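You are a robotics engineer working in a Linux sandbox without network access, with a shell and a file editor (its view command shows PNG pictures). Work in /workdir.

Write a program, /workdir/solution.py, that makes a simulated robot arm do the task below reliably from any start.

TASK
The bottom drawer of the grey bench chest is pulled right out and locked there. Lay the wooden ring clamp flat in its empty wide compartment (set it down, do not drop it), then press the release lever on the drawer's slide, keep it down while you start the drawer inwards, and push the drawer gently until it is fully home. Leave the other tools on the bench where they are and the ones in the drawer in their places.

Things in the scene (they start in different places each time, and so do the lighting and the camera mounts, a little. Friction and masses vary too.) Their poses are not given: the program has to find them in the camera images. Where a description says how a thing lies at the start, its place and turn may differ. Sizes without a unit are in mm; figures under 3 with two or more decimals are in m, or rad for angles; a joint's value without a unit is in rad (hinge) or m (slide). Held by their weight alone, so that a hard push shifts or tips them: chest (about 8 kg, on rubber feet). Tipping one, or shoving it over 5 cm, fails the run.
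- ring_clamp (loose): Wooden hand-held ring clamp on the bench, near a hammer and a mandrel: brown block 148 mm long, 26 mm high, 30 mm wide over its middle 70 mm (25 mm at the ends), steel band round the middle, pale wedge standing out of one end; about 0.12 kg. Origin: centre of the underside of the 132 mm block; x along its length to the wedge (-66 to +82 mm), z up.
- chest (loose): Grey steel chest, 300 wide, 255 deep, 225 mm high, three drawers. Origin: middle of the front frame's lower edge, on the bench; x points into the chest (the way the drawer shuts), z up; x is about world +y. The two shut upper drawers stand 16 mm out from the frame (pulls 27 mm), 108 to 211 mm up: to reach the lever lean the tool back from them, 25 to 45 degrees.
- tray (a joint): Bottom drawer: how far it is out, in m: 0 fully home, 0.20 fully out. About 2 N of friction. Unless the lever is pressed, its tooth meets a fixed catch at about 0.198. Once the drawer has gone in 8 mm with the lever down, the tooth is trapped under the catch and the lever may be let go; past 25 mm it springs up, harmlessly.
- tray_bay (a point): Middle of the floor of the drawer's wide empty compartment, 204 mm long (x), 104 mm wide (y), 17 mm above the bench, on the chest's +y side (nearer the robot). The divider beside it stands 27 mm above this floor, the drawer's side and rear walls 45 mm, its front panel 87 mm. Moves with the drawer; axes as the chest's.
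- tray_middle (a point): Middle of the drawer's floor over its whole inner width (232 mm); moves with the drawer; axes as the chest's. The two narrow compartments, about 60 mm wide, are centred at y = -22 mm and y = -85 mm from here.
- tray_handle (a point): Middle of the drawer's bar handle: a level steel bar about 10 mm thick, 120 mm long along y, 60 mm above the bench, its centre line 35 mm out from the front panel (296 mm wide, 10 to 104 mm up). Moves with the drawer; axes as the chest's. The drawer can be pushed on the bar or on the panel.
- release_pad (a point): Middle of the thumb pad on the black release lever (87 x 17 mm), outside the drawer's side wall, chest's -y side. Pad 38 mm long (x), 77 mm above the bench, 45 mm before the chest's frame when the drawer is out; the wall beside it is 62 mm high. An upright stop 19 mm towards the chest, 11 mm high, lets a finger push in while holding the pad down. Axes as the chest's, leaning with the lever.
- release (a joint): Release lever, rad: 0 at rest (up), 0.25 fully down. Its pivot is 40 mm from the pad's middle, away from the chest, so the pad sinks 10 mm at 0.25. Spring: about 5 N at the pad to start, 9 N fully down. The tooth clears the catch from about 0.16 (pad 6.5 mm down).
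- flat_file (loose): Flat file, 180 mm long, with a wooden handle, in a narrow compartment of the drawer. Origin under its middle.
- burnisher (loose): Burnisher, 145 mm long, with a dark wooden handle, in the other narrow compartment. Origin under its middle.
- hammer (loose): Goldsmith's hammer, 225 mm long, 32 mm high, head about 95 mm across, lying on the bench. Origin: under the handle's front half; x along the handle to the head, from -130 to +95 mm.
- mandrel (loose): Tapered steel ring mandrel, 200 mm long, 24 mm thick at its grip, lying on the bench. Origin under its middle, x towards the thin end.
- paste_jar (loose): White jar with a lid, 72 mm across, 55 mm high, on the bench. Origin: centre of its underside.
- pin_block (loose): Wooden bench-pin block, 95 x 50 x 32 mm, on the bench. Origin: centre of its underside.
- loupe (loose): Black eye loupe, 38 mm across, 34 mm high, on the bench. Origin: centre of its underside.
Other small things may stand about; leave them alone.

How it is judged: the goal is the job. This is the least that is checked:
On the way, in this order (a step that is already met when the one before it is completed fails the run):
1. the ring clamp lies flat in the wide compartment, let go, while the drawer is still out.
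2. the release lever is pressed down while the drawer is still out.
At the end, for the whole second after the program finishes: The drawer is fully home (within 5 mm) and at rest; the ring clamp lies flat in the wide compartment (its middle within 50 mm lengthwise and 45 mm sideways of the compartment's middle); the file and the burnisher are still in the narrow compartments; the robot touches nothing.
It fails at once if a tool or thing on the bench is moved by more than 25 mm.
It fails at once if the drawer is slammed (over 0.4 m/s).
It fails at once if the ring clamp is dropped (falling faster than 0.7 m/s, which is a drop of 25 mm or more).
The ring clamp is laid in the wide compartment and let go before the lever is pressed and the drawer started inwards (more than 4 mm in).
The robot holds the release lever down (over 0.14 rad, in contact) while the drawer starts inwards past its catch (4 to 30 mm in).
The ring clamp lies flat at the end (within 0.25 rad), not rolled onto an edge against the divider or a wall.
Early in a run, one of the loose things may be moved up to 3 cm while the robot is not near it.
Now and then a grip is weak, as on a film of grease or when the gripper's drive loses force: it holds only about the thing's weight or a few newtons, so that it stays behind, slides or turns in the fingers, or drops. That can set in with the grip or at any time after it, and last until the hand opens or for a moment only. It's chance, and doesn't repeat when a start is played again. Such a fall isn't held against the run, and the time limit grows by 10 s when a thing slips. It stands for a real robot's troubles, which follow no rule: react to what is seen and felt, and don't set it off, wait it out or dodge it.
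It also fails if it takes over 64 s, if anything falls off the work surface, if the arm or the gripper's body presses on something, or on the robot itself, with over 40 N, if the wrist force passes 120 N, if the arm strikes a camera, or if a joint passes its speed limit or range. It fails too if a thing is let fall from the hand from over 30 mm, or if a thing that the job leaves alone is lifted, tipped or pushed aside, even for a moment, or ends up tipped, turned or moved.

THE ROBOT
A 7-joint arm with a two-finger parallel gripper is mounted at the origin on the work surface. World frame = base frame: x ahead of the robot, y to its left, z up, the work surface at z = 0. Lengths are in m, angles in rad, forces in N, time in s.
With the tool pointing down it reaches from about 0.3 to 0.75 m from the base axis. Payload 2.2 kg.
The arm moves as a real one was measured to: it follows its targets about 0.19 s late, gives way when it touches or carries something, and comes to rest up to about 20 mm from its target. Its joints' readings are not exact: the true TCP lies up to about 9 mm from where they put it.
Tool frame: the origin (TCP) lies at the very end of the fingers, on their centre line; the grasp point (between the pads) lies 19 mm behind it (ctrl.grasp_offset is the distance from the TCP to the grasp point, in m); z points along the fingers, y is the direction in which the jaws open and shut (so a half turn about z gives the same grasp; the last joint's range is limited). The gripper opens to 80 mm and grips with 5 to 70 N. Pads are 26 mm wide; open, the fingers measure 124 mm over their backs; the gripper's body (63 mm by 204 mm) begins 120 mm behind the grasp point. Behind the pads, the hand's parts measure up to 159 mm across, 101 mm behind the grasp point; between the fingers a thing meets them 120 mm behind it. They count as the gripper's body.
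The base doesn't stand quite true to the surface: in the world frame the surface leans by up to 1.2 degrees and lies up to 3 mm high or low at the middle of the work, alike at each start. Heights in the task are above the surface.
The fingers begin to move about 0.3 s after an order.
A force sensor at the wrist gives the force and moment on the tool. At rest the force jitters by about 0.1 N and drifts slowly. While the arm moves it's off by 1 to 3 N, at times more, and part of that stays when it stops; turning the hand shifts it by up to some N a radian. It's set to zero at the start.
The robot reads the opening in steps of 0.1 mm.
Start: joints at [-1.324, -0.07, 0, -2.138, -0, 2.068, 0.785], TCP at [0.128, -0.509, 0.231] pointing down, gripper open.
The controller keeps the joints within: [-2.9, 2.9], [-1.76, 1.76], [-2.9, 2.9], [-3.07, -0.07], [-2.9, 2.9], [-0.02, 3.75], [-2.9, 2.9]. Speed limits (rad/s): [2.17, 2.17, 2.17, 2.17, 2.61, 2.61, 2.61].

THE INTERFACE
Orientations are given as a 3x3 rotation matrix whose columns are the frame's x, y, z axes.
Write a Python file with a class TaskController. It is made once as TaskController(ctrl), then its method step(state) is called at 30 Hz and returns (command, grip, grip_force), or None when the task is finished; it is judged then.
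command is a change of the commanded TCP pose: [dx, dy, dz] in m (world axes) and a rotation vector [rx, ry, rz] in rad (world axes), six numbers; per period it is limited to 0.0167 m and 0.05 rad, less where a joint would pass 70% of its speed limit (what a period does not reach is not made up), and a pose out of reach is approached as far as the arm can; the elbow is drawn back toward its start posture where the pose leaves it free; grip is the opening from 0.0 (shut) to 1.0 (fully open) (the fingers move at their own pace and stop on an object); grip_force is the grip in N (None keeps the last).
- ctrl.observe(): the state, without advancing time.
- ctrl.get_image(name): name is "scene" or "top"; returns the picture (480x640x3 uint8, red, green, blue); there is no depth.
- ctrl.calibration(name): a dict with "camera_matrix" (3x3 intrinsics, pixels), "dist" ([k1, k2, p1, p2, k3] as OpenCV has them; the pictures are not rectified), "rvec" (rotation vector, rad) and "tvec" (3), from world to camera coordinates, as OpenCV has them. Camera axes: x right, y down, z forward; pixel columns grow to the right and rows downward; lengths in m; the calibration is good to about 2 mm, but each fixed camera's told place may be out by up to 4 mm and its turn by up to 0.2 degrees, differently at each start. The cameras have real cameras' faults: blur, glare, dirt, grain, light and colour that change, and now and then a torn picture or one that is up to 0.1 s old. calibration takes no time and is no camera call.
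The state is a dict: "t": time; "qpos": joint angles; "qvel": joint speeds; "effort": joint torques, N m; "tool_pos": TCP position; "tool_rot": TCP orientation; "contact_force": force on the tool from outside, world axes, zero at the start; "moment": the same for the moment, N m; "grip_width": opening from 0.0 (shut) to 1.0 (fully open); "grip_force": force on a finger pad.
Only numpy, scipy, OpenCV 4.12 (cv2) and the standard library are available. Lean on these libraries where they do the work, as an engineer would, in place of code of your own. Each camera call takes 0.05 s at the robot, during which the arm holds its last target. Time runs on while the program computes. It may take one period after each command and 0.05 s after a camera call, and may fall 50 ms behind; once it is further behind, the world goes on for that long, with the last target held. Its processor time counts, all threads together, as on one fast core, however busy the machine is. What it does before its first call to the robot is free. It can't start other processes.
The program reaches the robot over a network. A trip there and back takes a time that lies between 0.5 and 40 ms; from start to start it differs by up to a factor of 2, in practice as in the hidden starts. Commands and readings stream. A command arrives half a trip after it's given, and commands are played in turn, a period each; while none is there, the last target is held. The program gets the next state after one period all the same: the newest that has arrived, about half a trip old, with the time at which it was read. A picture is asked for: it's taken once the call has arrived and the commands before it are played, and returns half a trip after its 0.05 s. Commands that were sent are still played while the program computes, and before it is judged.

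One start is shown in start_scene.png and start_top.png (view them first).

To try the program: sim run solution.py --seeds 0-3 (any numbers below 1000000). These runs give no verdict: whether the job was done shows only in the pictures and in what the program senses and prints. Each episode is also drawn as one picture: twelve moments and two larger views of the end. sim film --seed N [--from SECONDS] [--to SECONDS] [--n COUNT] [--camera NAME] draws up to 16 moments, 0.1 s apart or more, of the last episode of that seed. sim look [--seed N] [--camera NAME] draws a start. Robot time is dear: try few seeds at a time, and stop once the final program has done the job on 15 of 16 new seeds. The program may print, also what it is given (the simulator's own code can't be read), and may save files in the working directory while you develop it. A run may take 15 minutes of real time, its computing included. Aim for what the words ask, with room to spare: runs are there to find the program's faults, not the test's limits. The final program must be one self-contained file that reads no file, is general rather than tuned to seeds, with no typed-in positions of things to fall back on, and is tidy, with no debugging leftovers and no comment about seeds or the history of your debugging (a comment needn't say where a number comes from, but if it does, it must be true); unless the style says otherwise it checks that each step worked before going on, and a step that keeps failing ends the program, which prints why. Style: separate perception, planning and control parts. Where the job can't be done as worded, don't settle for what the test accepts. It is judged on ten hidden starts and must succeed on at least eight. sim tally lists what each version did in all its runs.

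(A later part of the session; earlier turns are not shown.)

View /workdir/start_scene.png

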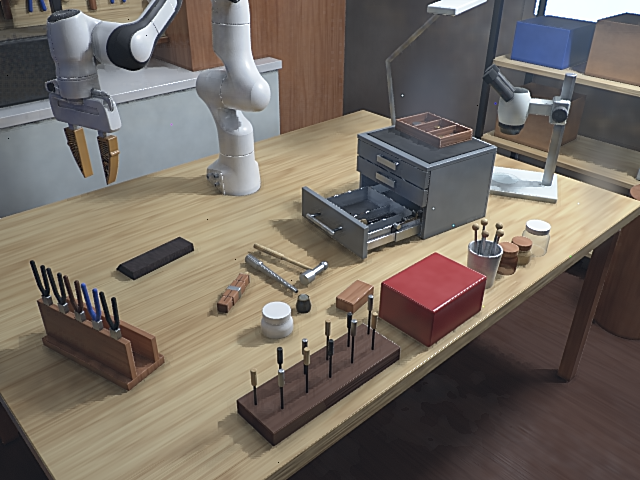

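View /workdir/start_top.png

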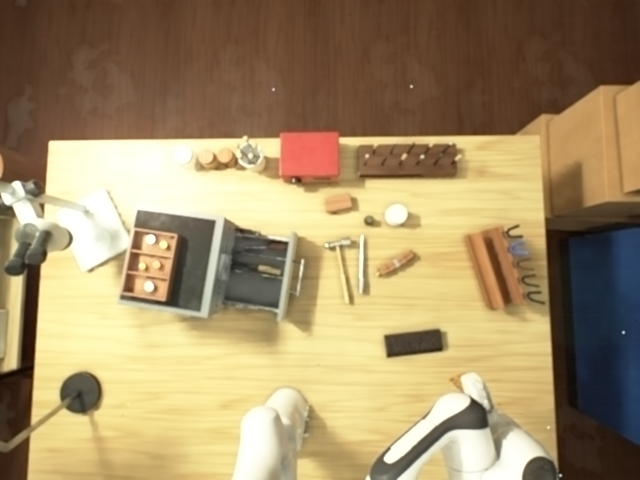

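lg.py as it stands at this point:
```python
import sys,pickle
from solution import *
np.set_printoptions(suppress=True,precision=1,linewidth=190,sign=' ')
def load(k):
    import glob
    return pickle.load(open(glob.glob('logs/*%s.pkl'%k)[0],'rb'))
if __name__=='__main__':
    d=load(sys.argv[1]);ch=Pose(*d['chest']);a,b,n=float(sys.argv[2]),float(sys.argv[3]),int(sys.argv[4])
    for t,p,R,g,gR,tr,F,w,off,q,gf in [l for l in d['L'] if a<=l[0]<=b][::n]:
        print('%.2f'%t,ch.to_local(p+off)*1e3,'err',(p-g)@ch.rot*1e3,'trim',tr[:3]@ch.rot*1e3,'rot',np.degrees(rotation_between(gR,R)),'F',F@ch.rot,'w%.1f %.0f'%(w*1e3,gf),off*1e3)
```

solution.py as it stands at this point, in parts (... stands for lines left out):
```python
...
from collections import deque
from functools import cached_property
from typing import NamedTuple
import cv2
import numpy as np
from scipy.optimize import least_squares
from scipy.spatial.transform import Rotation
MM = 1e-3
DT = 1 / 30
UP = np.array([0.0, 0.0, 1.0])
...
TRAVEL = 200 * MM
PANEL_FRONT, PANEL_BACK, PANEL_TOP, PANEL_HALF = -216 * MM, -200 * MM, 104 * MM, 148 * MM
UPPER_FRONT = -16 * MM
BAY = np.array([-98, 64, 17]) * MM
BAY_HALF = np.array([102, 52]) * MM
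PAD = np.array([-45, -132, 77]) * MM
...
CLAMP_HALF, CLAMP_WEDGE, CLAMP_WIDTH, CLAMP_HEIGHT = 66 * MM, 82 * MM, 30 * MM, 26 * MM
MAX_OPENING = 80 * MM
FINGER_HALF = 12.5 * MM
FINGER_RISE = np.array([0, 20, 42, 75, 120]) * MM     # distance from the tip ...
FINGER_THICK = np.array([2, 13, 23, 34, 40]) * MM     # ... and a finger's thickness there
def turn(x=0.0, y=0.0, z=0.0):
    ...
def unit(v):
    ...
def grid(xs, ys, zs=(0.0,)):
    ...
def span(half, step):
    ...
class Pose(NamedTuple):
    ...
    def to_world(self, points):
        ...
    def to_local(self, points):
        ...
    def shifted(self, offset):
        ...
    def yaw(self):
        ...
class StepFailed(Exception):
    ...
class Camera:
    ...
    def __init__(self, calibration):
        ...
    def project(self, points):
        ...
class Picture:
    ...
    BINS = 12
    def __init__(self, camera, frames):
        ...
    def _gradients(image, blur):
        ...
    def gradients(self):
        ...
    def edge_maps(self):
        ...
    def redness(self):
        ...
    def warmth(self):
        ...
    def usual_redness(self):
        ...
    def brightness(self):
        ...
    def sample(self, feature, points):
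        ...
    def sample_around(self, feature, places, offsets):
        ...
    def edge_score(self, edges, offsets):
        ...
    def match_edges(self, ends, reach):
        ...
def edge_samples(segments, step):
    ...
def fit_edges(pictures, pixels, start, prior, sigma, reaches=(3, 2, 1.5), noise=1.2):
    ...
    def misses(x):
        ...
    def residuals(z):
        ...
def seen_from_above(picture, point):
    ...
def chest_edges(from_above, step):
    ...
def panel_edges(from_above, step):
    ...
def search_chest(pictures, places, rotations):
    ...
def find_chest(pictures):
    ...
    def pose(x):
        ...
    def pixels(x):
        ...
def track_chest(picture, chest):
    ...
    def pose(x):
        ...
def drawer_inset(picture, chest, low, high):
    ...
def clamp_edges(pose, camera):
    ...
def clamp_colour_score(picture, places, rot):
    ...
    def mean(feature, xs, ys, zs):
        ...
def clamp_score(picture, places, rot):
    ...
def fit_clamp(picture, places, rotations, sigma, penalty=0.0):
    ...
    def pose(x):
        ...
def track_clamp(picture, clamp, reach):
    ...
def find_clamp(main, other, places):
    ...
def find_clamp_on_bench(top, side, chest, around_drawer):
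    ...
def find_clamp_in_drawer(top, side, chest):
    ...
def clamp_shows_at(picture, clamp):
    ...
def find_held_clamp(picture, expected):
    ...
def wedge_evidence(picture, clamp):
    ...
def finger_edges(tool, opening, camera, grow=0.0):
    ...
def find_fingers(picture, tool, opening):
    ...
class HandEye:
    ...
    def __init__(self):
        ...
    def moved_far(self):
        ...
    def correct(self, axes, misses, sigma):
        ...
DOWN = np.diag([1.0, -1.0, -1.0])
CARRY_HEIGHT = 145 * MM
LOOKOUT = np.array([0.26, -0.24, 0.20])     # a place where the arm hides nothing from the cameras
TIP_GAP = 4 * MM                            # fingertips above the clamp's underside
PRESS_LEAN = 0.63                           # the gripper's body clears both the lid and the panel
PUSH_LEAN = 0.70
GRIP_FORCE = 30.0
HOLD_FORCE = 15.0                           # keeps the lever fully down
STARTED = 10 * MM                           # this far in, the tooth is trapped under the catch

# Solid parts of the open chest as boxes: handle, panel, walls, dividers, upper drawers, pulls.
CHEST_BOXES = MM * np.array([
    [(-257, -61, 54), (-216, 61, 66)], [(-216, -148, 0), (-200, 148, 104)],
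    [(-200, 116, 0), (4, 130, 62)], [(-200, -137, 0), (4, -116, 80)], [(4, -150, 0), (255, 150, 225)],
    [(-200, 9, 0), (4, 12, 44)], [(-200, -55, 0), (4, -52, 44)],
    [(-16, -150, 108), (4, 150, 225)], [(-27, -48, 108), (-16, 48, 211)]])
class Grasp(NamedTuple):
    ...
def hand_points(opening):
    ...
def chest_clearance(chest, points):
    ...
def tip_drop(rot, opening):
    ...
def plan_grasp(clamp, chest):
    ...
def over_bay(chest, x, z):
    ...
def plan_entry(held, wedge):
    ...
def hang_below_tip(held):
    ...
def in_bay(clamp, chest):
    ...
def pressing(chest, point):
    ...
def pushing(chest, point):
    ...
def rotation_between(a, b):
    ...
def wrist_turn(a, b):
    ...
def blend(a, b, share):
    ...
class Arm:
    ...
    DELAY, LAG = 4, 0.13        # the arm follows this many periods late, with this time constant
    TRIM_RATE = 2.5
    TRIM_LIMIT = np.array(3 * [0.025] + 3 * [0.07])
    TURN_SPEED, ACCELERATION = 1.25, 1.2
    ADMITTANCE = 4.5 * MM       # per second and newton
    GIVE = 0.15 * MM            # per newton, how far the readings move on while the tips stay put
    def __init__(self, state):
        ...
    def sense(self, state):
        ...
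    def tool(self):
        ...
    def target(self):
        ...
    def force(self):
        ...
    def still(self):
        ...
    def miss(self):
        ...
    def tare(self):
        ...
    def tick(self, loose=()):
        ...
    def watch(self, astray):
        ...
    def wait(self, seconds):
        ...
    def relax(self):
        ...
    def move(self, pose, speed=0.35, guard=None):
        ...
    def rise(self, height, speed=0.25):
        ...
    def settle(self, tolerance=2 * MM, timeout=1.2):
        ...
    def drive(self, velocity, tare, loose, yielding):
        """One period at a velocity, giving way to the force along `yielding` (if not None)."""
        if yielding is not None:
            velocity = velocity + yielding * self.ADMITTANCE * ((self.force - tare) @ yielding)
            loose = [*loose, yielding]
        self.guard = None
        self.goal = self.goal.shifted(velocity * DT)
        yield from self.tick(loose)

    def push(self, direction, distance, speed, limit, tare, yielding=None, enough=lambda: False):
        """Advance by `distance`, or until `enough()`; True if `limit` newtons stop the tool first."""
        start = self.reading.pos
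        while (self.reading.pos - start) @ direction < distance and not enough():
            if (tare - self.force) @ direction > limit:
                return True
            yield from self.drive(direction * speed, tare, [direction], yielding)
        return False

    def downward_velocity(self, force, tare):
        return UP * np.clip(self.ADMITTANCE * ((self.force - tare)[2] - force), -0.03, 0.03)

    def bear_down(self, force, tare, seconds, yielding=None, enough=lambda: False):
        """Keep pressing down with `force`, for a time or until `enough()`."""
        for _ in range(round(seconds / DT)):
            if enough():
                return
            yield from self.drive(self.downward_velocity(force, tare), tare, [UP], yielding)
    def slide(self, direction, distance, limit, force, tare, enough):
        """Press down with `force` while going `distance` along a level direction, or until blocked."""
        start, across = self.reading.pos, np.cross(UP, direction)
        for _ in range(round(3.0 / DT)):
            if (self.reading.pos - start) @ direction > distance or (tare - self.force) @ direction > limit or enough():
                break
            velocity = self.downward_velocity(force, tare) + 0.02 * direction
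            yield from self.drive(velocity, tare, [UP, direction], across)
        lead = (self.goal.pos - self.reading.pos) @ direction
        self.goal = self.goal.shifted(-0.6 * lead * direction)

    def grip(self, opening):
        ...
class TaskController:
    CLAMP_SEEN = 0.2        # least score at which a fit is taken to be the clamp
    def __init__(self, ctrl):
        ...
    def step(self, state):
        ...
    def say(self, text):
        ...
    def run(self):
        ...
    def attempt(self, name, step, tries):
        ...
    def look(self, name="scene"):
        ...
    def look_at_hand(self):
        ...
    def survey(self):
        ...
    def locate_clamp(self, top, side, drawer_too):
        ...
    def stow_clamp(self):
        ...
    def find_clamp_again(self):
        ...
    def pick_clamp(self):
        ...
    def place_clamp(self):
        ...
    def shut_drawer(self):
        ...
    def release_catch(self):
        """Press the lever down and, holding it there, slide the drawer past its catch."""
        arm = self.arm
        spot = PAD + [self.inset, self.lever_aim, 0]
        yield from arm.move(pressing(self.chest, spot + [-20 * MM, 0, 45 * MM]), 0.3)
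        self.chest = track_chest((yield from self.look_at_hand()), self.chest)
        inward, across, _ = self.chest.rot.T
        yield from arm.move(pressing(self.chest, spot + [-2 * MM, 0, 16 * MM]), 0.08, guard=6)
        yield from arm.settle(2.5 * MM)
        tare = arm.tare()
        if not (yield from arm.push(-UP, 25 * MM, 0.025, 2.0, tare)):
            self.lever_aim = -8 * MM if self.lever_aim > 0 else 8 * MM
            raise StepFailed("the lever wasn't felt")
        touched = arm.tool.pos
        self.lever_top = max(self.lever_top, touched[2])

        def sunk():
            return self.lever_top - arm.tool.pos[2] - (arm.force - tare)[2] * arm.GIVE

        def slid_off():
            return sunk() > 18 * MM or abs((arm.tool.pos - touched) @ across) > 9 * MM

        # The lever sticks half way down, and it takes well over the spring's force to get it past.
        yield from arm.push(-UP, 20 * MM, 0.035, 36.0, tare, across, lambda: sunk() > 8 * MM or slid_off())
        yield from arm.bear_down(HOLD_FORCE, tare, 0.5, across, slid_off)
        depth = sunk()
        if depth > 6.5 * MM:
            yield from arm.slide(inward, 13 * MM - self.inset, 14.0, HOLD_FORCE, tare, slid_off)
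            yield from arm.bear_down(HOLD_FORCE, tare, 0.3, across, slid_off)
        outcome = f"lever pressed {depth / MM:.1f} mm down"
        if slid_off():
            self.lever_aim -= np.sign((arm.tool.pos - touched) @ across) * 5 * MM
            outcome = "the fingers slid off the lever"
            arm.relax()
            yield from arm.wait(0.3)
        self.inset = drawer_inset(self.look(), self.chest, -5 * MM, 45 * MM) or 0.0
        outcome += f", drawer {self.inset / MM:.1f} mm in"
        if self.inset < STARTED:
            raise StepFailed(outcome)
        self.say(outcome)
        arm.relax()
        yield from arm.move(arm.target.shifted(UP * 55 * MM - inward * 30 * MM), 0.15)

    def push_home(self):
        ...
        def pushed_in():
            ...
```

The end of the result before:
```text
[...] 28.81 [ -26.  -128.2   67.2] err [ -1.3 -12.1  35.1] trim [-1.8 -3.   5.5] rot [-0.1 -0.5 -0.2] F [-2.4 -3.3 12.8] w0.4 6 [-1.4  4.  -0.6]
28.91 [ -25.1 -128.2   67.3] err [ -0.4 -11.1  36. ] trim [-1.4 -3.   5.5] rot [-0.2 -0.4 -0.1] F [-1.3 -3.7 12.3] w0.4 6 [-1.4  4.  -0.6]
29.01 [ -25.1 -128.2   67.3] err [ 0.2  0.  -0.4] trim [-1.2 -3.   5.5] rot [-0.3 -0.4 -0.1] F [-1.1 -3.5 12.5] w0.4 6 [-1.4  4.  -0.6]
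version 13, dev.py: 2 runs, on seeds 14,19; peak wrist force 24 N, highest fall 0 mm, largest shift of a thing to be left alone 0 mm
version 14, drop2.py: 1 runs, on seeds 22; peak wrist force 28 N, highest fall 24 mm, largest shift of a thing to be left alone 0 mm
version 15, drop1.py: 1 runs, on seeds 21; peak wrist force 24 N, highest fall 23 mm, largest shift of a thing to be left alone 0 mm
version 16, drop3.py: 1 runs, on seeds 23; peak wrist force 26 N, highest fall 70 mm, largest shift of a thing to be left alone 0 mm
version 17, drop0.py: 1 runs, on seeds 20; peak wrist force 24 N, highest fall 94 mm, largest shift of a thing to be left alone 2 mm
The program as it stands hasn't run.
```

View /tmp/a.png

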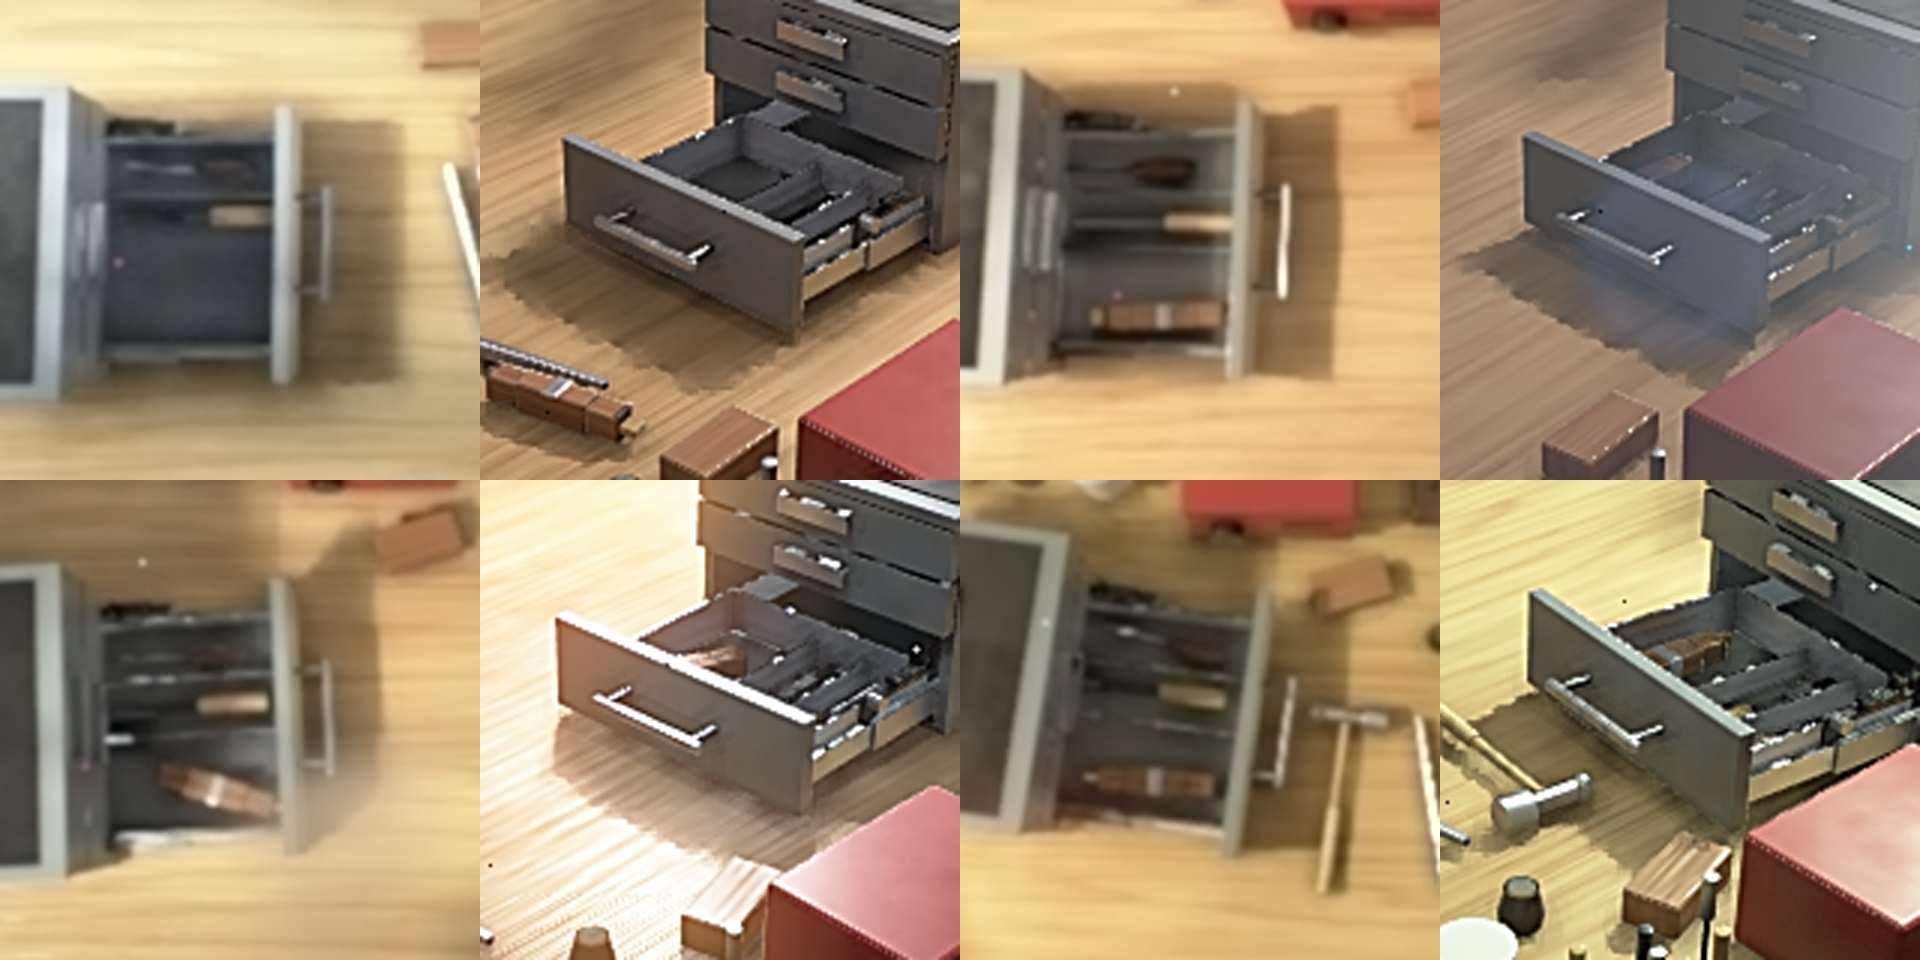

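```bash
cd /workdir && python3 - <<'E'
s=open('solution.py').read()
def rep(a,b):
    global s
    assert s.count(a)==1,(s.count(a),a); s=s.replace(a,b)
rep('''        """One period at a velocity, giving way to the force along `yielding` (if not None)."""
        if yielding is not None:
            velocity = velocity + yielding * self.ADMITTANCE * ((self.force - tare) @ yielding)
            loose = [*loose, yielding]
        self.guard = None
        self.goal = self.goal.shifted(velocity * DT)
        yield from self.tick(loose)
''','''        """One period at a velocity, giving way to the force along the `yielding` directions."""
        for direction in yielding:
            velocity = velocity + direction * self.ADMITTANCE * ((self.force - tare) @ direction)
        self.guard = None
        self.goal = self.goal.shifted(velocity * DT)
        yield from self.tick([*loose, *yielding])
''')
s=s.replace("yielding=None","yielding=()")
rep("""            if (self.reading.pos - start) @ direction > distance or (tare - self.force) @ direction > limit or enough():
""","""            gone = (self.reading.pos - start) @ direction
            if gone > distance or (tare - self.force) @ direction > limit or enough():
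""")
rep("[UP, direction], across)","[UP, direction], [across])")
rep("""        # The lever sticks half way down, and it takes well over the spring's force to get it past.
        yield from arm.push(-UP, 20 * MM, 0.035, 36.0, tare, across, lambda: sunk() > 8 * MM or slid_off())
        yield from arm.bear_down(HOLD_FORCE, tare, 0.5, across, slid_off)
        depth = sunk()
        if depth > 6.5 * MM:
""","""        # The lever sticks half way down, and it takes well over the spring's force to get it past.
        # A light outward pull keeps the drawer out until then.
        pull, level = tare + 1.5 * inward, [inward, across]
        yield from arm.push(-UP, 20 * MM, 0.035, 36.0, pull, level, lambda: sunk() > PRESSED or slid_off())
        yield from arm.bear_down(HOLD_FORCE, pull, 0.5, level, slid_off)
        depth = sunk()
        if depth > PRESSED:
""")
rep("tare, 0.3, across, slid_off)","tare, 0.3, [across], slid_off)")
rep("STARTED = 10","PRESSED = 6.5 * MM                          # this far down, the tooth clears the catch\nSTARTED = 10")
rep("13 * MM - self.inset","14 * MM - self.inset")
rep("spot + [-2 * MM, 0, 16 * MM]","spot + [0, 0, 15 * MM]")
open('solution.py','w').write(s)
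E
cat solution.py devtail.py levertail.py > dev.py; sim run dev.py --seeds 21,22 2>&1| grep -v drawn; for f in $(ls logs | tail -2); do python3 lg.py ${f%.pkl} 10.5 16.5 4 | cut -c1-150; echo; done
```

```text
seed 21: ran (17.51 s, 0.57 s of it while the program computed)
  peaks (forces smoothed over 0.04 s; joint_speed as a share of its limit): {'wrist_N': 25.33, 'joint_speed': 0.34}
  printed:
    /workdir/logs/r221239744.pkl
     15.3 s  lever pressed 9.9 mm down, drawer 20.9 mm in
seed 22: ran (17.08 s, 0.47 s of it while the program computed)
  peaks (forces smoothed over 0.04 s; joint_speed as a share of its limit): {'wrist_N': 26.05, 'joint_speed': 0.35}
  printed:
    /workdir/logs/r221239749.pkl
     14.8 s  lever pressed 10.3 mm down, drawer 17.1 mm in
2 run
10.53 [ -44.6 -131.1   89.6] err [ 0.4  0.9 -2.4] trim [ 5.4 -6.3  3.7] rot [ 0.   0.3 -0.3] F [ 0.9  1.   0.6] w0.4 0 [ 5.6  3.7  1.3]
10.66 [ -44.1 -131.4   89.9] err [ 0.9  0.6  1.2] trim [ 5.1 -6.5  3.7] rot [ 0.   0.2 -0.3] F [ 1.2  1.   0.9] w0.4 0 [ 5.6  3.7  1.3]
10.79 [ -43.8 -131.7   90.2] err [ 1.2  0.3  4.9] trim [ 4.7 -6.7  3.7] rot [ 0.1  0.2 -0.3] F [ 1.3  0.9  1.1] w0.4 0 [ 5.6  3.7  1.3]
10.93 [ -44.1 -132.1   90. ] err [ 1.  -0.2  8. ] trim [ 4.4 -6.7  3.7] rot [ 0.1  0.1 -0.4] F [ 1.3  1.   1.2] w0.4 0 [ 5.6  3.7  1.3]
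11.06 [ -44.3 -132.3   87.8] err [ 0.7 -0.4  9.1] trim [ 4.1 -6.6  3.7] rot [ 0.2  0.2 -0.6] F [ 1.3  1.2  1. ] w0.4 0 [ 5.6  3.7  1.3]
11.19 [ -44.5 -132.3   84.3] err [ 0.6 -0.4  8.9] trim [ 3.9 -6.5  3.7] rot [ 0.2  0.3 -0.7] F [ 1.2  0.9  0.8] w0.4 0 [ 5.6  3.7  1.3]
11.32 [ -44.5 -132.1   80.6] err [ 0.6 -0.2  8.6] trim [ 3.8 -6.4  3.7] rot [ 0.2  0.5 -0.8] F [ 1.3  0.8  0.9] w0.4 0 [ 5.6  3.7  1.3]
11.46 [ -44.2 -132.1   79.2] err [ 1.7 -0.4 11.6] trim [ 3.7 -6.4  3.7] rot [ 0.3  0.4 -0.8] F [ 0.5  1.9  3.8] w0.4 2 [ 5.6  3.7  1.3]
11.59 [ -44.3 -132.2   79.3] err [ 2.8 -1.2 16.3] trim [ 3.7 -6.4  3.7] rot [ 0.4  0.3 -0.7] F [ 1.1  1.8  4.5] w0.4 2 [ 5.6  3.7  1.3]
11.72 [ -43.9 -132.1   77.8] err [ 3.9 -1.5 19.5] trim [ 3.7 -6.4  3.7] rot [ 0.5  0.2 -0.5] F [ 1.7  1.4  5.2] w0.4 2 [ 5.6  3.7  1.3]
11.86 [ -43.3 -132.1   75.5] err [ 5.1 -1.8 21.8] trim [ 3.7 -6.4  3.8] rot [ 0.6  0.1 -0.4] F [ 0.7  1.9  7.7] w0.4 3 [ 5.6  3.7  1.3]
11.99 [ -43.4 -132.1   74.9] err [ 6.  -2.5 25.9] trim [ 3.7 -6.4  3.8] rot [ 0.7 -0.  -0.3] F [ 1.2  2.3  9.3] w0.4 4 [ 5.6  3.7  1.3]
12.12 [ -43.4 -132.1   74.5] err [ 6.9 -3.3 30.2] trim [ 3.7 -6.4  3.8] rot [ 0.8 -0.1 -0.2] F [  0.9   2.7  11.6] w0.4 5 [ 5.6  3.7  1.3]
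12.26 [ -43.3 -132.1   74.1] err [ 7.9 -4.5 34.5] trim [ 3.7 -6.4  3.8] rot [ 0.9 -0.1 -0.1] F [  0.9   2.9  13.5] w0.4 6 [ 5.6  3.7  1.3]
12.39 [ -43.3 -132.1   73.8] err [ 9.  -5.8 38.8] trim [ 3.7 -6.4  3.8] rot [ 1.  -0.2 -0. ] F [  0.8   3.2  15.3] w0.4 7 [ 5.6  3.7  1.3]
12.53 [ -43.3 -132.1   73.3] err [10.1 -7.3 43. ] trim [ 3.7 -6.4  3.8] rot [ 1.1 -0.2  0. ] F [  0.9   3.6  17.2] w0.4 8 [ 5.6  3.7  1.3]
12.66 [ -43.2 -132.1   72.5] err [11.3 -9.  46.8] trim [ 3.7 -6.4  3.9] rot [ 1.2 -0.2  0. ] F [  1.3   3.9  17.6] w0.4 8 [ 5.6  3.7  1.3]
12.79 [ -41.5 -132.5   65.7] err [ 12.7 -10.3  41.5] trim [ 3.7 -6.4  3.9] rot [ 1.2 -0.4 -0.1] F [-1.2  8.7 33.6] w0.4 17 [ 5.6  3.7  1.3]
12.93 [ -40.6 -132.1   66.5] err [ 14.4 -12.3  39.2] trim [ 3.7 -6.4  3.9] rot [ 1.4 -0.4 -0.1] F [  0.8   3.7  20.6] w0.4 10 [ 5.6  3.7  1.3]
13.06 [ -40.7 -132.1   66.4] err [ 15.3 -14.   36.5] trim [ 3.7 -6.4  4. ] rot [ 1.4 -0.4 -0.1] F [  1.1   3.8  20.1] w0.4 9 [ 5.6  3.7  1.3]
13.19 [ -40.6 -132.1   66.5] err [ 16.1 -15.7  34.2] trim [ 3.7 -6.4  4. ] rot [ 1.4 -0.4 -0.1] F [  1.3   3.6  19.1] w0.4 9 [ 5.6  3.7  1.3]
13.32 [ -40.7 -132.1   66.6] err [ 13.4 -16.9  32.9] trim [ 3.7 -6.4  4.1] rot [ 1.4 -0.4 -0.1] F [  2.2   2.4  17.4] w0.4 8 [ 5.6  3.7  1.3]
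13.46 [ -40.6 -132.    66.7] err [ 10.9 -17.7  32.4] trim [ 3.7 -6.4  4.1] rot [ 1.3 -0.5 -0.2] F [  1.7   1.9  16.3] w0.4 8 [ 5.6  3.7  1.3]
13.59 [ -40.4 -132.    66.8] err [  8.3 -18.2  32.3] trim [ 3.7 -6.4  4.1] rot [ 1.1 -0.7 -0.3] F [  0.7   1.4  16. ] w0.4 7 [ 5.6  3.7  1.3]
13.72 [ -40.4 -132.    66.8] err [  5.7 -18.4  32.2] trim [ 3.7 -6.4  4.1] rot [ 1.  -0.9 -0.2] F [  0.    1.2  15.7] w0.4 7 [ 5.6  3.7  1.3]
13.86 [ -40.2 -131.9   66.8] err [  3.2 -18.6  32.3] trim [ 3.7 -6.4  4.1] rot [ 0.8 -1.  -0. ] F [-0.7  1.2 15.8] w0.4 7 [ 5.6  3.7  1.3]
13.99 [ -39.9 -131.9   66.8] err [  0.8 -18.7  32.2] trim [ 3.7 -6.4  4.1] rot [ 0.5 -1.  -0. ] F [-1.4  0.8 16. ] w0.4 7 [ 5.6  3.7  1.3]
14.12 [ -38.6 -131.9   66.8] err [ -0.5 -18.4  32. ] trim [ 3.7 -6.4  4.2] rot [ 0.2 -1.  -0.1] F [-1.3  0.2 15.9] w0.4 7 [ 5.6  3.7  1.3]
14.26 [ -36.4 -131.9   66.8] err [ -0.9 -17.7  31.9] trim [ 3.7 -6.4  4.2] rot [ 0.  -0.9 -0.2] F [-0.6 -0.2 16. ] w0.4 7 [ 5.6  3.7  1.3]
14.39 [ -34.1 -131.9   66.9] err [ -1.3 -17.   32.1] trim [ 3.7 -6.4  4.2] rot [-0.2 -0.9 -0.3] F [-0.7 -0.7 14.7] w0.4 6 [ 5.6  3.7  1.3]
14.53 [ -32.2 -131.9   67. ] err [ -2.1 -15.8  33.2] trim [ 3.7 -6.4  4.2] rot [-0.4 -0.8 -0.3] F [-0.6 -1.4 13.7] w0.4 6 [ 5.6  3.7  1.3]
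14.66 [ -30.9 -131.8   67.1] err [ -3.5 -14.4  34.7] trim [ 3.7 -6.4  4.2] rot [-0.6 -0.8 -0.3] F [-0.7 -1.6 12.8] w0.4 6 [ 5.6  3.7  1.3]
14.79 [ -29.5 -132.    66.9] err [ -4.7 -13.5  35.9] trim [ 3.7 -6.4  4.2] rot [-0.7 -0.7 -0.3] F [-1.3  0.  14.6] w0.4 6 [ 5.6  3.7  1.3]
14.93 [ -26.9 -132.1   66.9] err [ -4.8 -13.6  36.1] trim [ 3.7 -6.4  4.2] rot [-0.7 -0.6 -0.3] F [-1.1  1.3 15.8] w0.4 7 [ 5.6  3.7  1.3]
15.06 [ -23.5 -132.2   66.9] err [  1.1 -13.9  36. ] trim [ 3.9 -6.4  4.2] rot [-0.6 -0.5 -0.3] F [-1.2  1.2 15.9] w0.4 7 [ 5.6  3.7  1.3]
15.19 [ -20.8 -132.3   66.8] err [  3.7 -14.2  35.8] trim [ 3.  -6.4  4.2] rot [-0.5 -0.5 -0.2] F [-0.2  1.8 16.2] w0.4 7 [ 5.6  3.7  1.3]
15.60 [ -20.4 -132.4   66.8] err [ 2.   0.  -3.7] trim [ 2.7 -6.4  4.2] rot [-0.5 -0.5 -0.2] F [-0.6  1.9 16.5] w0.4 7 [ 5.6  3.7  1.3]
15.73 [ -20.3 -132.6   68.6] err [  9.2  -0.2 -15.1] trim [ 2.5 -6.3  4.3] rot [-0.6 -0.3 -0. ] F [-0.2  1.6  5.7] w0.4 3 [ 5.6  3.7  1.3]
15.87 [ -20.4 -135.9   77.6] err [ 18.4  -3.3 -23.1] trim [ 1.5 -5.7  3.7] rot [-1.1  0.4  0.3] F [ 2.   0.7  2.1] w0.4 0 [ 5.6  3.7  1.3]
16.00 [ -23.5 -139.9   86. ] err [ 23.2  -7.3 -29.5] trim [-0.5 -3.7  2.7] rot [-1.1  0.5  0.4] F [ 1.8  0.9  0.4] w0.4 0 [ 5.6  3.7  1.3]
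16.13 [ -32.8 -142.3   96.5] err [ 17.3  -9.6 -25.3] trim [-1.8 -1.1  2. ] rot [-0.9  0.6  0.3] F [ 1.   0.7  0.6] w0.4 0 [ 5.6  3.7  1.3]

10.50 [ -44.  -131.6   90.1] err [ 1.   0.4  3.1] trim [ 4.6 -7.6  3.5] rot [ 0.   0.1 -0.2] F [ 0.3 -1.7 -0.4] w0.4 0 [-0.9  0.2  0.6]
10.63 [ -44.  -132.1   90.3] err [ 1.  -0.1  6.6] trim [ 4.3 -7.6  3.5] rot [ 0.   0.1 -0.2] F [ 0.3 -1.5 -0.4] w0.4 0 [-0.9  0.2  0.6]
10.77 [ -44.3 -132.5   89. ] err [ 0.8 -0.6  8.7] trim [ 4.  -7.5  3.5] rot [ 0.   0.  -0.3] F [ 0.1 -1.5 -0.1] w0.4 0 [-0.9  0.2  0.6]
10.90 [ -44.5 -132.6   85.9] err [ 0.6 -0.6  8.9] trim [ 3.8 -7.3  3.5] rot [ 0.1  0.1 -0.5] F [-0.  -0.9 -0.1] w0.4 0 [-0.9  0.2  0.6]
11.03 [ -44.6 -132.4   82.2] err [ 0.5 -0.5  8.5] trim [ 3.6 -7.1  3.5] rot [ 0.1  0.3 -0.6] F [ 0.4 -1.3 -0.6] w0.4 0 [-0.9  0.2  0.6]
11.17 [ -44.4 -132.3   79.2] err [ 0.9 -0.4  9.2] trim [ 3.5 -7.   3.5] rot [ 0.1  0.4 -0.8] F [ 0.1 -1.5  2.5] w0.4 2 [-0.9  0.2  0.6]
11.30 [ -44.5 -132.5   79.4] err [ 2.  -1.1 14.1] trim [ 3.5 -7.   3.5] rot [ 0.2  0.4 -0.8] F [-0.2 -0.3  2.9] w0.4 2 [-0.9  0.2  0.6]
11.43 [ -44.4 -132.3   78.5] err [ 3.1 -1.4 17.9] trim [ 3.5 -7.   3.5] rot [ 0.3  0.4 -0.7] F [ 0.6 -1.3  3.4] w0.4 2 [-0.9  0.2  0.6]
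11.57 [ -43.7 -132.3   76.2] err [ 4.3 -1.5 20.2] trim [ 3.5 -7.   3.5] rot [ 0.4  0.3 -0.6] F [ 0.9 -1.6  4. ] w0.4 2 [-0.9  0.2  0.6]
11.70 [ -43.4 -132.4   74.8] err [ 5.4 -2.  23.5] trim [ 3.5 -7.   3.5] rot [ 0.5  0.2 -0.5] F [ 0.3 -0.1  7.4] w0.4 4 [-0.9  0.2  0.6]
11.83 [ -43.4 -132.3   74.6] err [ 6.3 -2.6 27.9] trim [ 3.5 -7.   3.5] rot [ 0.7  0.1 -0.3] F [ 0.2 -0.7  9.4] w0.4 5 [-0.9  0.2  0.6]
11.97 [ -43.4 -132.3   74.2] err [ 7.1 -3.3 32.2] trim [ 3.5 -7.   3.5] rot [ 0.8  0.  -0.2] F [ 0.3 -0.1 11.6] w0.4 6 [-0.9  0.2  0.6]
12.10 [ -43.4 -132.3   73.8] err [ 8.  -4.2 36.5] trim [ 3.5 -7.   3.6] rot [ 0.9 -0.  -0.2] F [  0.2   0.3  13.1] w0.4 7 [-0.9  0.2  0.6]
12.23 [ -43.4 -132.3   73.4] err [ 8.9 -5.4 40.7] trim [ 3.5 -7.   3.6] rot [ 1.  -0.1 -0.1] F [  0.2   0.7  15.7] w0.4 8 [-0.9  0.2  0.6]
12.37 [ -43.3 -132.3   72.8] err [ 9.8 -6.7 44.8] trim [ 3.5 -7.   3.6] rot [ 1.1 -0.1 -0.1] F [  0.3   0.8  17.1] w0.4 9 [-0.9  0.2  0.6]
12.50 [ -42.8 -132.3   70. ] err [10.3 -7.8 46.4] trim [ 3.5 -7.   3.6] rot [ 1.1 -0.2 -0. ] F [ 4.1 -1.   8.7] w0.4 4 [-0.9  0.2  0.6]
12.63 [ -40.7 -132.5   66. ] err [ 13.  -10.3  40.8] trim [ 3.5 -7.   3.6] rot [ 1.4 -0.1 -0.1] F [  0.3   1.6  18.7] w0.4 9 [-0.9  0.2  0.6]
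12.77 [ -40.7 -132.4   66. ] err [ 13.5 -11.9  37.7] trim [ 3.5 -7.   3.6] rot [ 1.4 -0.1 -0.1] F [  0.7   1.2  19.3] w0.4 10 [-0.9  0.2  0.6]
12.90 [ -40.7 -132.4   66. ] err [ 14.2 -13.6  35. ] trim [ 3.5 -7.   3.7] rot [ 1.5 -0.1 -0.1] F [  0.5   1.3  18.9] w0.4 9 [-0.9  0.2  0.6]
13.03 [ -40.7 -132.4   66.1] err [ 13.1 -15.3  32.8] trim [ 3.5 -7.   3.7] rot [ 1.5 -0.1 -0.1] F [  0.8   1.2  17.6] w0.4 9 [-0.9  0.2  0.6]
13.17 [ -40.6 -132.4   66.2] err [ 10.5 -16.5  31.7] trim [ 3.5 -7.   3.7] rot [ 1.4 -0.2 -0.2] F [  0.9   0.1  15.9] w0.4 8 [-0.9  0.2  0.6]
13.30 [ -40.5 -132.3   66.3] err [  8.  -17.4  31.1] trim [ 3.5 -7.   3.7] rot [ 1.3 -0.4 -0.2] F [ 0.1 -0.2 15.5] w0.4 8 [-0.9  0.2  0.6]
13.43 [ -40.4 -132.3   66.4] err [  5.4 -18.2  30.8] trim [ 3.5 -7.   3.8] rot [ 1.1 -0.6 -0.3] F [-0.8 -0.4 14.8] w0.4 7 [-0.9  0.2  0.6]
13.57 [ -40.3 -132.3   66.4] err [  2.9 -18.7  30.9] trim [ 3.5 -7.   3.8] rot [ 0.9 -0.8 -0.4] F [-1.4 -0.7 14.4] w0.4 7 [-0.9  0.2  0.6]
13.70 [ -40.1 -132.3   66.5] err [  0.4 -19.1  31. ] trim [ 3.5 -7.   3.8] rot [ 0.7 -1.  -0.4] F [-1.9 -1.  14.3] w0.4 7 [-0.9  0.2  0.6]
13.83 [ -39.1 -132.3   66.5] err [ -1.3 -19.4  31.1] trim [ 3.5 -7.   3.8] rot [ 0.6 -1.1 -0.2] F [-1.8 -1.1 14.4] w0.4 7 [-0.9  0.2  0.6]
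13.97 [ -37.  -132.3   66.5] err [ -1.9 -19.5  31.1] trim [ 3.5 -7.   3.8] rot [ 0.4 -1.1 -0.2] F [-2.1 -1.7 14.6] w0.4 7 [-0.9  0.2  0.6]
14.10 [ -34.2 -132.3   66.5] err [ -1.7 -19.4  31.2] trim [ 3.5 -7.   3.8] rot [ 0.3 -1.  -0.2] F [-2.  -2.2 14.4] w0.4 7 [-0.9  0.2  0.6]
14.23 [ -31.4 -132.3   66.5] err [ -1.6 -19.   31.2] trim [ 3.5 -7.   3.8] rot [ 0.1 -1.  -0.2] F [-1.8 -2.4 14.5] w0.4 7 [-0.9  0.2  0.6]
14.37 [ -28.9 -132.3   66.5] err [ -1.8 -18.3  31.4] trim [ 3.5 -7.   3.8] rot [-0.  -0.9 -0.3] F [-2.1 -2.8 14. ] w0.4 7 [-0.9  0.2  0.6]
14.50 [ -26.9 -132.4   66.5] err [ -2.4 -17.3  31.8] trim [ 3.5 -7.   3.8] rot [-0.2 -0.8 -0.3] F [-1.8 -3.4 13.5] w0.4 7 [-0.9  0.2  0.6]
14.63 [ -25.1 -132.4   66.6] err [  0.5 -16.1  32.7] trim [ 3.2 -7.   3.8] rot [-0.3 -0.7 -0.3] F [-2.1 -3.9 12.6] w0.4 6 [-0.9  0.2  0.6]
14.77 [ -24.  -132.4   66.7] err [  1.7 -14.8  34.1] trim [ 2.7 -7.   3.8] rot [-0.5 -0.7 -0.2] F [-1.7 -3.8 11.9] w0.4 6 [-0.9  0.2  0.6]
15.18 [ -24.1 -132.7   66.5] err [ 1.9 -0.2 -3.8] trim [ 2.6 -7.   3.9] rot [-0.6 -0.6 -0.3] F [-1.4 -1.3 14.3] w0.4 7 [-0.9  0.2  0.6]
15.31 [ -24.2 -133.1   68.1] err [  9.   -0.6 -15.4] trim [ 2.4 -6.8  4. ] rot [-0.8 -0.4 -0.1] F [-0.4 -0.   3.8] w0.4 3 [-0.9  0.2  0.6]
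15.44 [ -25.2 -136.4   76.4] err [ 17.2  -3.8 -24.2] trim [ 1.7 -6.1  3.6] rot [-1.4  0.1  0.3] F [ 0.  -1.4  0. ] w0.4 0 [-0.9  0.2  0.6]
15.57 [ -28.7 -141.    84.5] err [ 21.7  -8.4 -30.8] trim [ 0.4 -3.8  2.9] rot [-1.5  0.2  0.4] F [ 0.5 -1.2 -0.8] w0.4 0 [-0.9  0.2  0.6]
15.71 [ -36.7 -142.9   95.9] err [ 17.1 -10.2 -25.7] trim [-0.7 -1.1  2.3] rot [-1.3  0.2  0.4] F [ 0.  -1.7 -1.2] w0.4 0 [-0.9  0.2  0.6]
```

```bash
cd /workdir && sed -i 's/14 \* MM - self.inset/12 * MM - self.inset/' solution.py && awk 'length>120{print FILENAME":"NR": "length}' solution.py; python3 - <<'E'
import ast,re
s=open('solution.py').read();t=ast.parse(s)
names=set()
for n in ast.walk(t):
    if isinstance(n,(ast.FunctionDef,ast.ClassDef)): names.add(n.name)
    if isinstance(n,ast.Name) and isinstance(n.ctx,ast.Store): names.add(n.id)
print([n for n in names if len(re.findall(r'\b'+n+r'\b',s))<2])
E
grep -n -i "seed\|debug\|open(" solution.py; sed -n '/---- the drawer/,$p' solution.py; sim run solution.py --seeds 100-107 2>&1
```

```text
['TaskController']
    # ---- the drawer

    def shut_drawer(self):
        arm = self.arm
        arm.opening = 0.0
        if arm.target.pos[2] < CARRY_HEIGHT - 20 * MM:
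            yield from arm.move(arm.target.shifted(-70 * MM * arm.target.rot[:, 2]), 0.12)
        if self.inset < STARTED:
            yield from self.release_catch()
        yield from self.push_home()

    def release_catch(self):
        """Press the lever down and, holding it there, slide the drawer past its catch."""
        arm = self.arm
        spot = PAD + [self.inset, self.lever_aim, 0]
        yield from arm.move(pressing(self.chest, spot + [-20 * MM, 0, 45 * MM]), 0.3)
        self.chest = track_chest((yield from self.look_at_hand()), self.chest)
        inward, across, _ = self.chest.rot.T
        yield from arm.move(pressing(self.chest, spot + [0, 0, 15 * MM]), 0.08, guard=6)
        yield from arm.settle(2.5 * MM)
        tare = arm.tare()
        if not (yield from arm.push(-UP, 25 * MM, 0.025, 2.0, tare)):
            self.lever_aim = -8 * MM if self.lever_aim > 0 else 8 * MM
            raise StepFailed("the lever wasn't felt")
        touched = arm.tool.pos
        self.lever_top = max(self.lever_top, touched[2])

        def sunk():
            return self.lever_top - arm.tool.pos[2] - (arm.force - tare)[2] * arm.GIVE

        def slid_off():
            return sunk() > 18 * MM or abs((arm.tool.pos - touched) @ across) > 9 * MM

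        # The lever sticks half way down, and it takes well over the spring's force to get it past.
        # A light outward pull keeps the drawer out until then.
        pull, level = tare + 1.5 * inward, [inward, across]
        yield from arm.push(-UP, 20 * MM, 0.035, 36.0, pull, level, lambda: sunk() > PRESSED or slid_off())
        yield from arm.bear_down(HOLD_FORCE, pull, 0.5, level, slid_off)
        depth = sunk()
        if depth > PRESSED:
            yield from arm.slide(inward, 12 * MM - self.inset, 14.0, HOLD_FORCE, tare, slid_off)
            yield from arm.bear_down(HOLD_FORCE, tare, 0.3, [across], slid_off)
        outcome = f"lever pressed {depth / MM:.1f} mm down"
        if slid_off():
            self.lever_aim -= np.sign((arm.tool.pos - touched) @ across) * 5 * MM
            outcome = "the fingers slid off the lever"
            arm.relax()
            yield from arm.wait(0.3)
        self.inset = drawer_inset(self.look(), self.chest, -5 * MM, 45 * MM) or 0.0
        outcome += f", drawer {self.inset / MM:.1f} mm in"
        if self.inset < STARTED:
            raise StepFailed(outcome)
        self.say(outcome)
        arm.relax()
        yield from arm.move(arm.target.shifted(UP * 55 * MM - inward * 30 * MM), 0.15)

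    def push_home(self):
        """Push on the panel, beside the handle, until the drawer stops."""
        arm, chest, inward = self.arm, self.chest, self.chest.rot[:, 0]
        spot = np.array([PANEL_FRONT, -105 * MM, 84 * MM])
        start = spot + [self.inset - 28 * MM, 0, 0]
        yield from arm.move(pushing(chest, start + [-5 * MM, 0, 62 * MM]), 0.3)
        yield from arm.move(pushing(chest, start), 0.15, guard=8)
        yield from arm.settle(5 * MM, 0.5)

        def pushed_in():
            return (arm.tool.pos - pushing(chest, spot).pos) @ inward

        tare, blocked = arm.tare(), False
        for until, speed in ((self.inset + 2 * MM, 0.05), (TRAVEL - 42 * MM, 0.1), (TRAVEL + 20 * MM, 0.03)):
            blocked = blocked or (yield from arm.push(inward, until - pushed_in(), speed, 12.0, tare))
        felt = pushed_in()
        arm.relax()
        yield from arm.move(arm.target.shifted(-inward * 20 * MM), 0.1)
        yield from arm.move(arm.target.shifted(UP * 80 * MM - inward * 90 * MM), 0.25)
        yield from arm.settle(20 * MM, 0.7)
        seen = drawer_inset(self.look(), chest, felt - 20 * MM, min(felt + 20 * MM, TRAVEL + 3 * MM))
        self.inset = felt if seen is None else (felt + 2 * seen) / 3
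        if not blocked or self.inset < TRAVEL - (8 if seen is None else 4) * MM:
            raise StepFailed(f"the drawer stopped {(TRAVEL - self.inset) / MM:.0f} mm short")
        self.say(f"drawer home: {felt / MM:.1f} mm in by touch"
                 + ("" if seen is None else f", {seen / MM:.1f} mm by sight"))
seed 100: ran (43.5 s, 0.88 s of it while the program computed)
  peaks (forces smoothed over 0.04 s; joint_speed as a share of its limit): {'wrist_N': 26.76, 'joint_speed': 0.64}
  printed:
      9.7 s  gripped the clamp, 27.9 mm across
     22.1 s  laid the clamp in the compartment (+2.5 mm from the expected height)
     32.0 s  lever pressed 9.2 mm down, drawer 17.5 mm in
     41.6 s  drawer home: 200.4 mm in by touch, 200.5 mm by sight
     41.6 s  done
seed 101: ran (44.28 s, 0.76 s of it while the program computed)
  peaks (forces smoothed over 0.04 s; joint_speed as a share of its limit): {'wrist_N': 26.24, 'joint_speed': 0.6}
  printed:
      9.8 s  gripped the clamp, 27.8 mm across
     22.7 s  laid the clamp in the compartment (+3.0 mm from the expected height)
     32.8 s  lever pressed 9.6 mm down, drawer 16.5 mm in
     42.4 s  drawer home: 198.2 mm in by touch, 199.5 mm by sight
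     42.4 s  done
seed 102: ran (42.32 s, 0.8 s of it while the program computed)
  peaks (forces smoothed over 0.04 s; joint_speed as a share of its limit): {'wrist_N': 25.68, 'joint_speed': 0.65}
  printed:
     10.0 s  gripped the clamp, 27.9 mm across
     21.5 s  laid the clamp in the compartment (+1.9 mm from the expected height)
     30.9 s  lever pressed 9.0 mm down, drawer 18.6 mm in
     40.5 s  drawer home: 199.7 mm in by touch, 201.6 mm by sight
     40.5 s  done
seed 103: ran (44.64 s, 0.78 s of it while the program computed)
  peaks (forces smoothed over 0.04 s; joint_speed as a share of its limit): {'wrist_N': 28.58, 'joint_speed': 0.58}
  printed:
     11.0 s  gripped the clamp, 27.9 mm across
     22.6 s  laid the clamp in the compartment (+0.8 mm from the expected height)
     32.9 s  lever pressed 8.5 mm down, drawer 15.9 mm in
     42.7 s  drawer home: 202.1 mm in by touch, 200.7 mm by sight
     42.7 s  done
seed 104: ran (42.18 s, 0.56 s of it while the program computed)
  peaks (forces smoothed over 0.04 s; joint_speed as a share of its limit): {'wrist_N': 26.55, 'joint_speed': 0.6}
  printed:
      9.7 s  gripped the clamp, 27.8 mm across
     21.3 s  laid the clamp in the compartment (+1.4 mm from the expected height)
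     30.6 s  lever pressed 9.1 mm down, drawer 15.2 mm in
     40.3 s  drawer home: 200.6 mm in by touch, 200.1 mm by sight
     40.3 s  done
seed 105: ran (43.71 s, 0.51 s of it while the program computed)
  peaks (forces smoothed over 0.04 s; joint_speed as a share of its limit): {'wrist_N': 25.78, 'joint_speed': 0.61}
  printed:
     11.4 s  gripped the clamp, 28.0 mm across
     23.0 s  laid the clamp in the compartment (+1.2 mm from the expected height)
     32.3 s  lever pressed 10.2 mm down, drawer 14.3 mm in
     41.8 s  drawer home: 196.0 mm in by touch, 200.7 mm by sight
     41.8 s  done
seed 106: ran (41.76 s, 0.6 s of it while the program computed)
  peaks (forces smoothed over 0.04 s; joint_speed as a share of its limit): {'wrist_N': 26.75, 'joint_speed': 0.6}
  printed:
     10.1 s  gripped the clamp, 28.0 mm across
     20.8 s  laid the clamp in the compartment (+0.0 mm from the expected height)
     30.2 s  lever pressed 9.4 mm down, drawer 16.0 mm in
     39.9 s  drawer home: 200.3 mm in by touch, 200.3 mm by sight
     39.9 s  done
seed 107: ran (43.88 s, 0.97 s of it while the program computed)
  peaks (forces smoothed over 0.04 s; joint_speed as a share of its limit): {'wrist_N': 26.38, 'joint_speed': 0.58}
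  printed:
     11.1 s  gripped the clamp, 27.9 mm across
     22.8 s  laid the clamp in the compartment (+3.7 mm from the expected height)
     32.3 s  lever pressed 9.9 mm down, drawer 15.6 mm in
     42.0 s  drawer home: 197.5 mm in by touch, 200.9 mm by sight
     42.0 s  done
seed 100 drawn, picture: /workdir/pics/film_67_100.png
seed 101 drawn, picture: /workdir/pics/film_67_101.png
seed 102 drawn, picture: /workdir/pics/film_67_102.png
seed 103 drawn, picture: /workdir/pics/film_67_103.png
seed 104 drawn, picture: /workdir/pics/film_67_104.png
seed 105 drawn, picture: /workdir/pics/film_67_105.png
seed 106 drawn, picture: /workdir/pics/film_67_106.png
seed 107 drawn, picture: /workdir/pics/film_67_107.png
8 run
```

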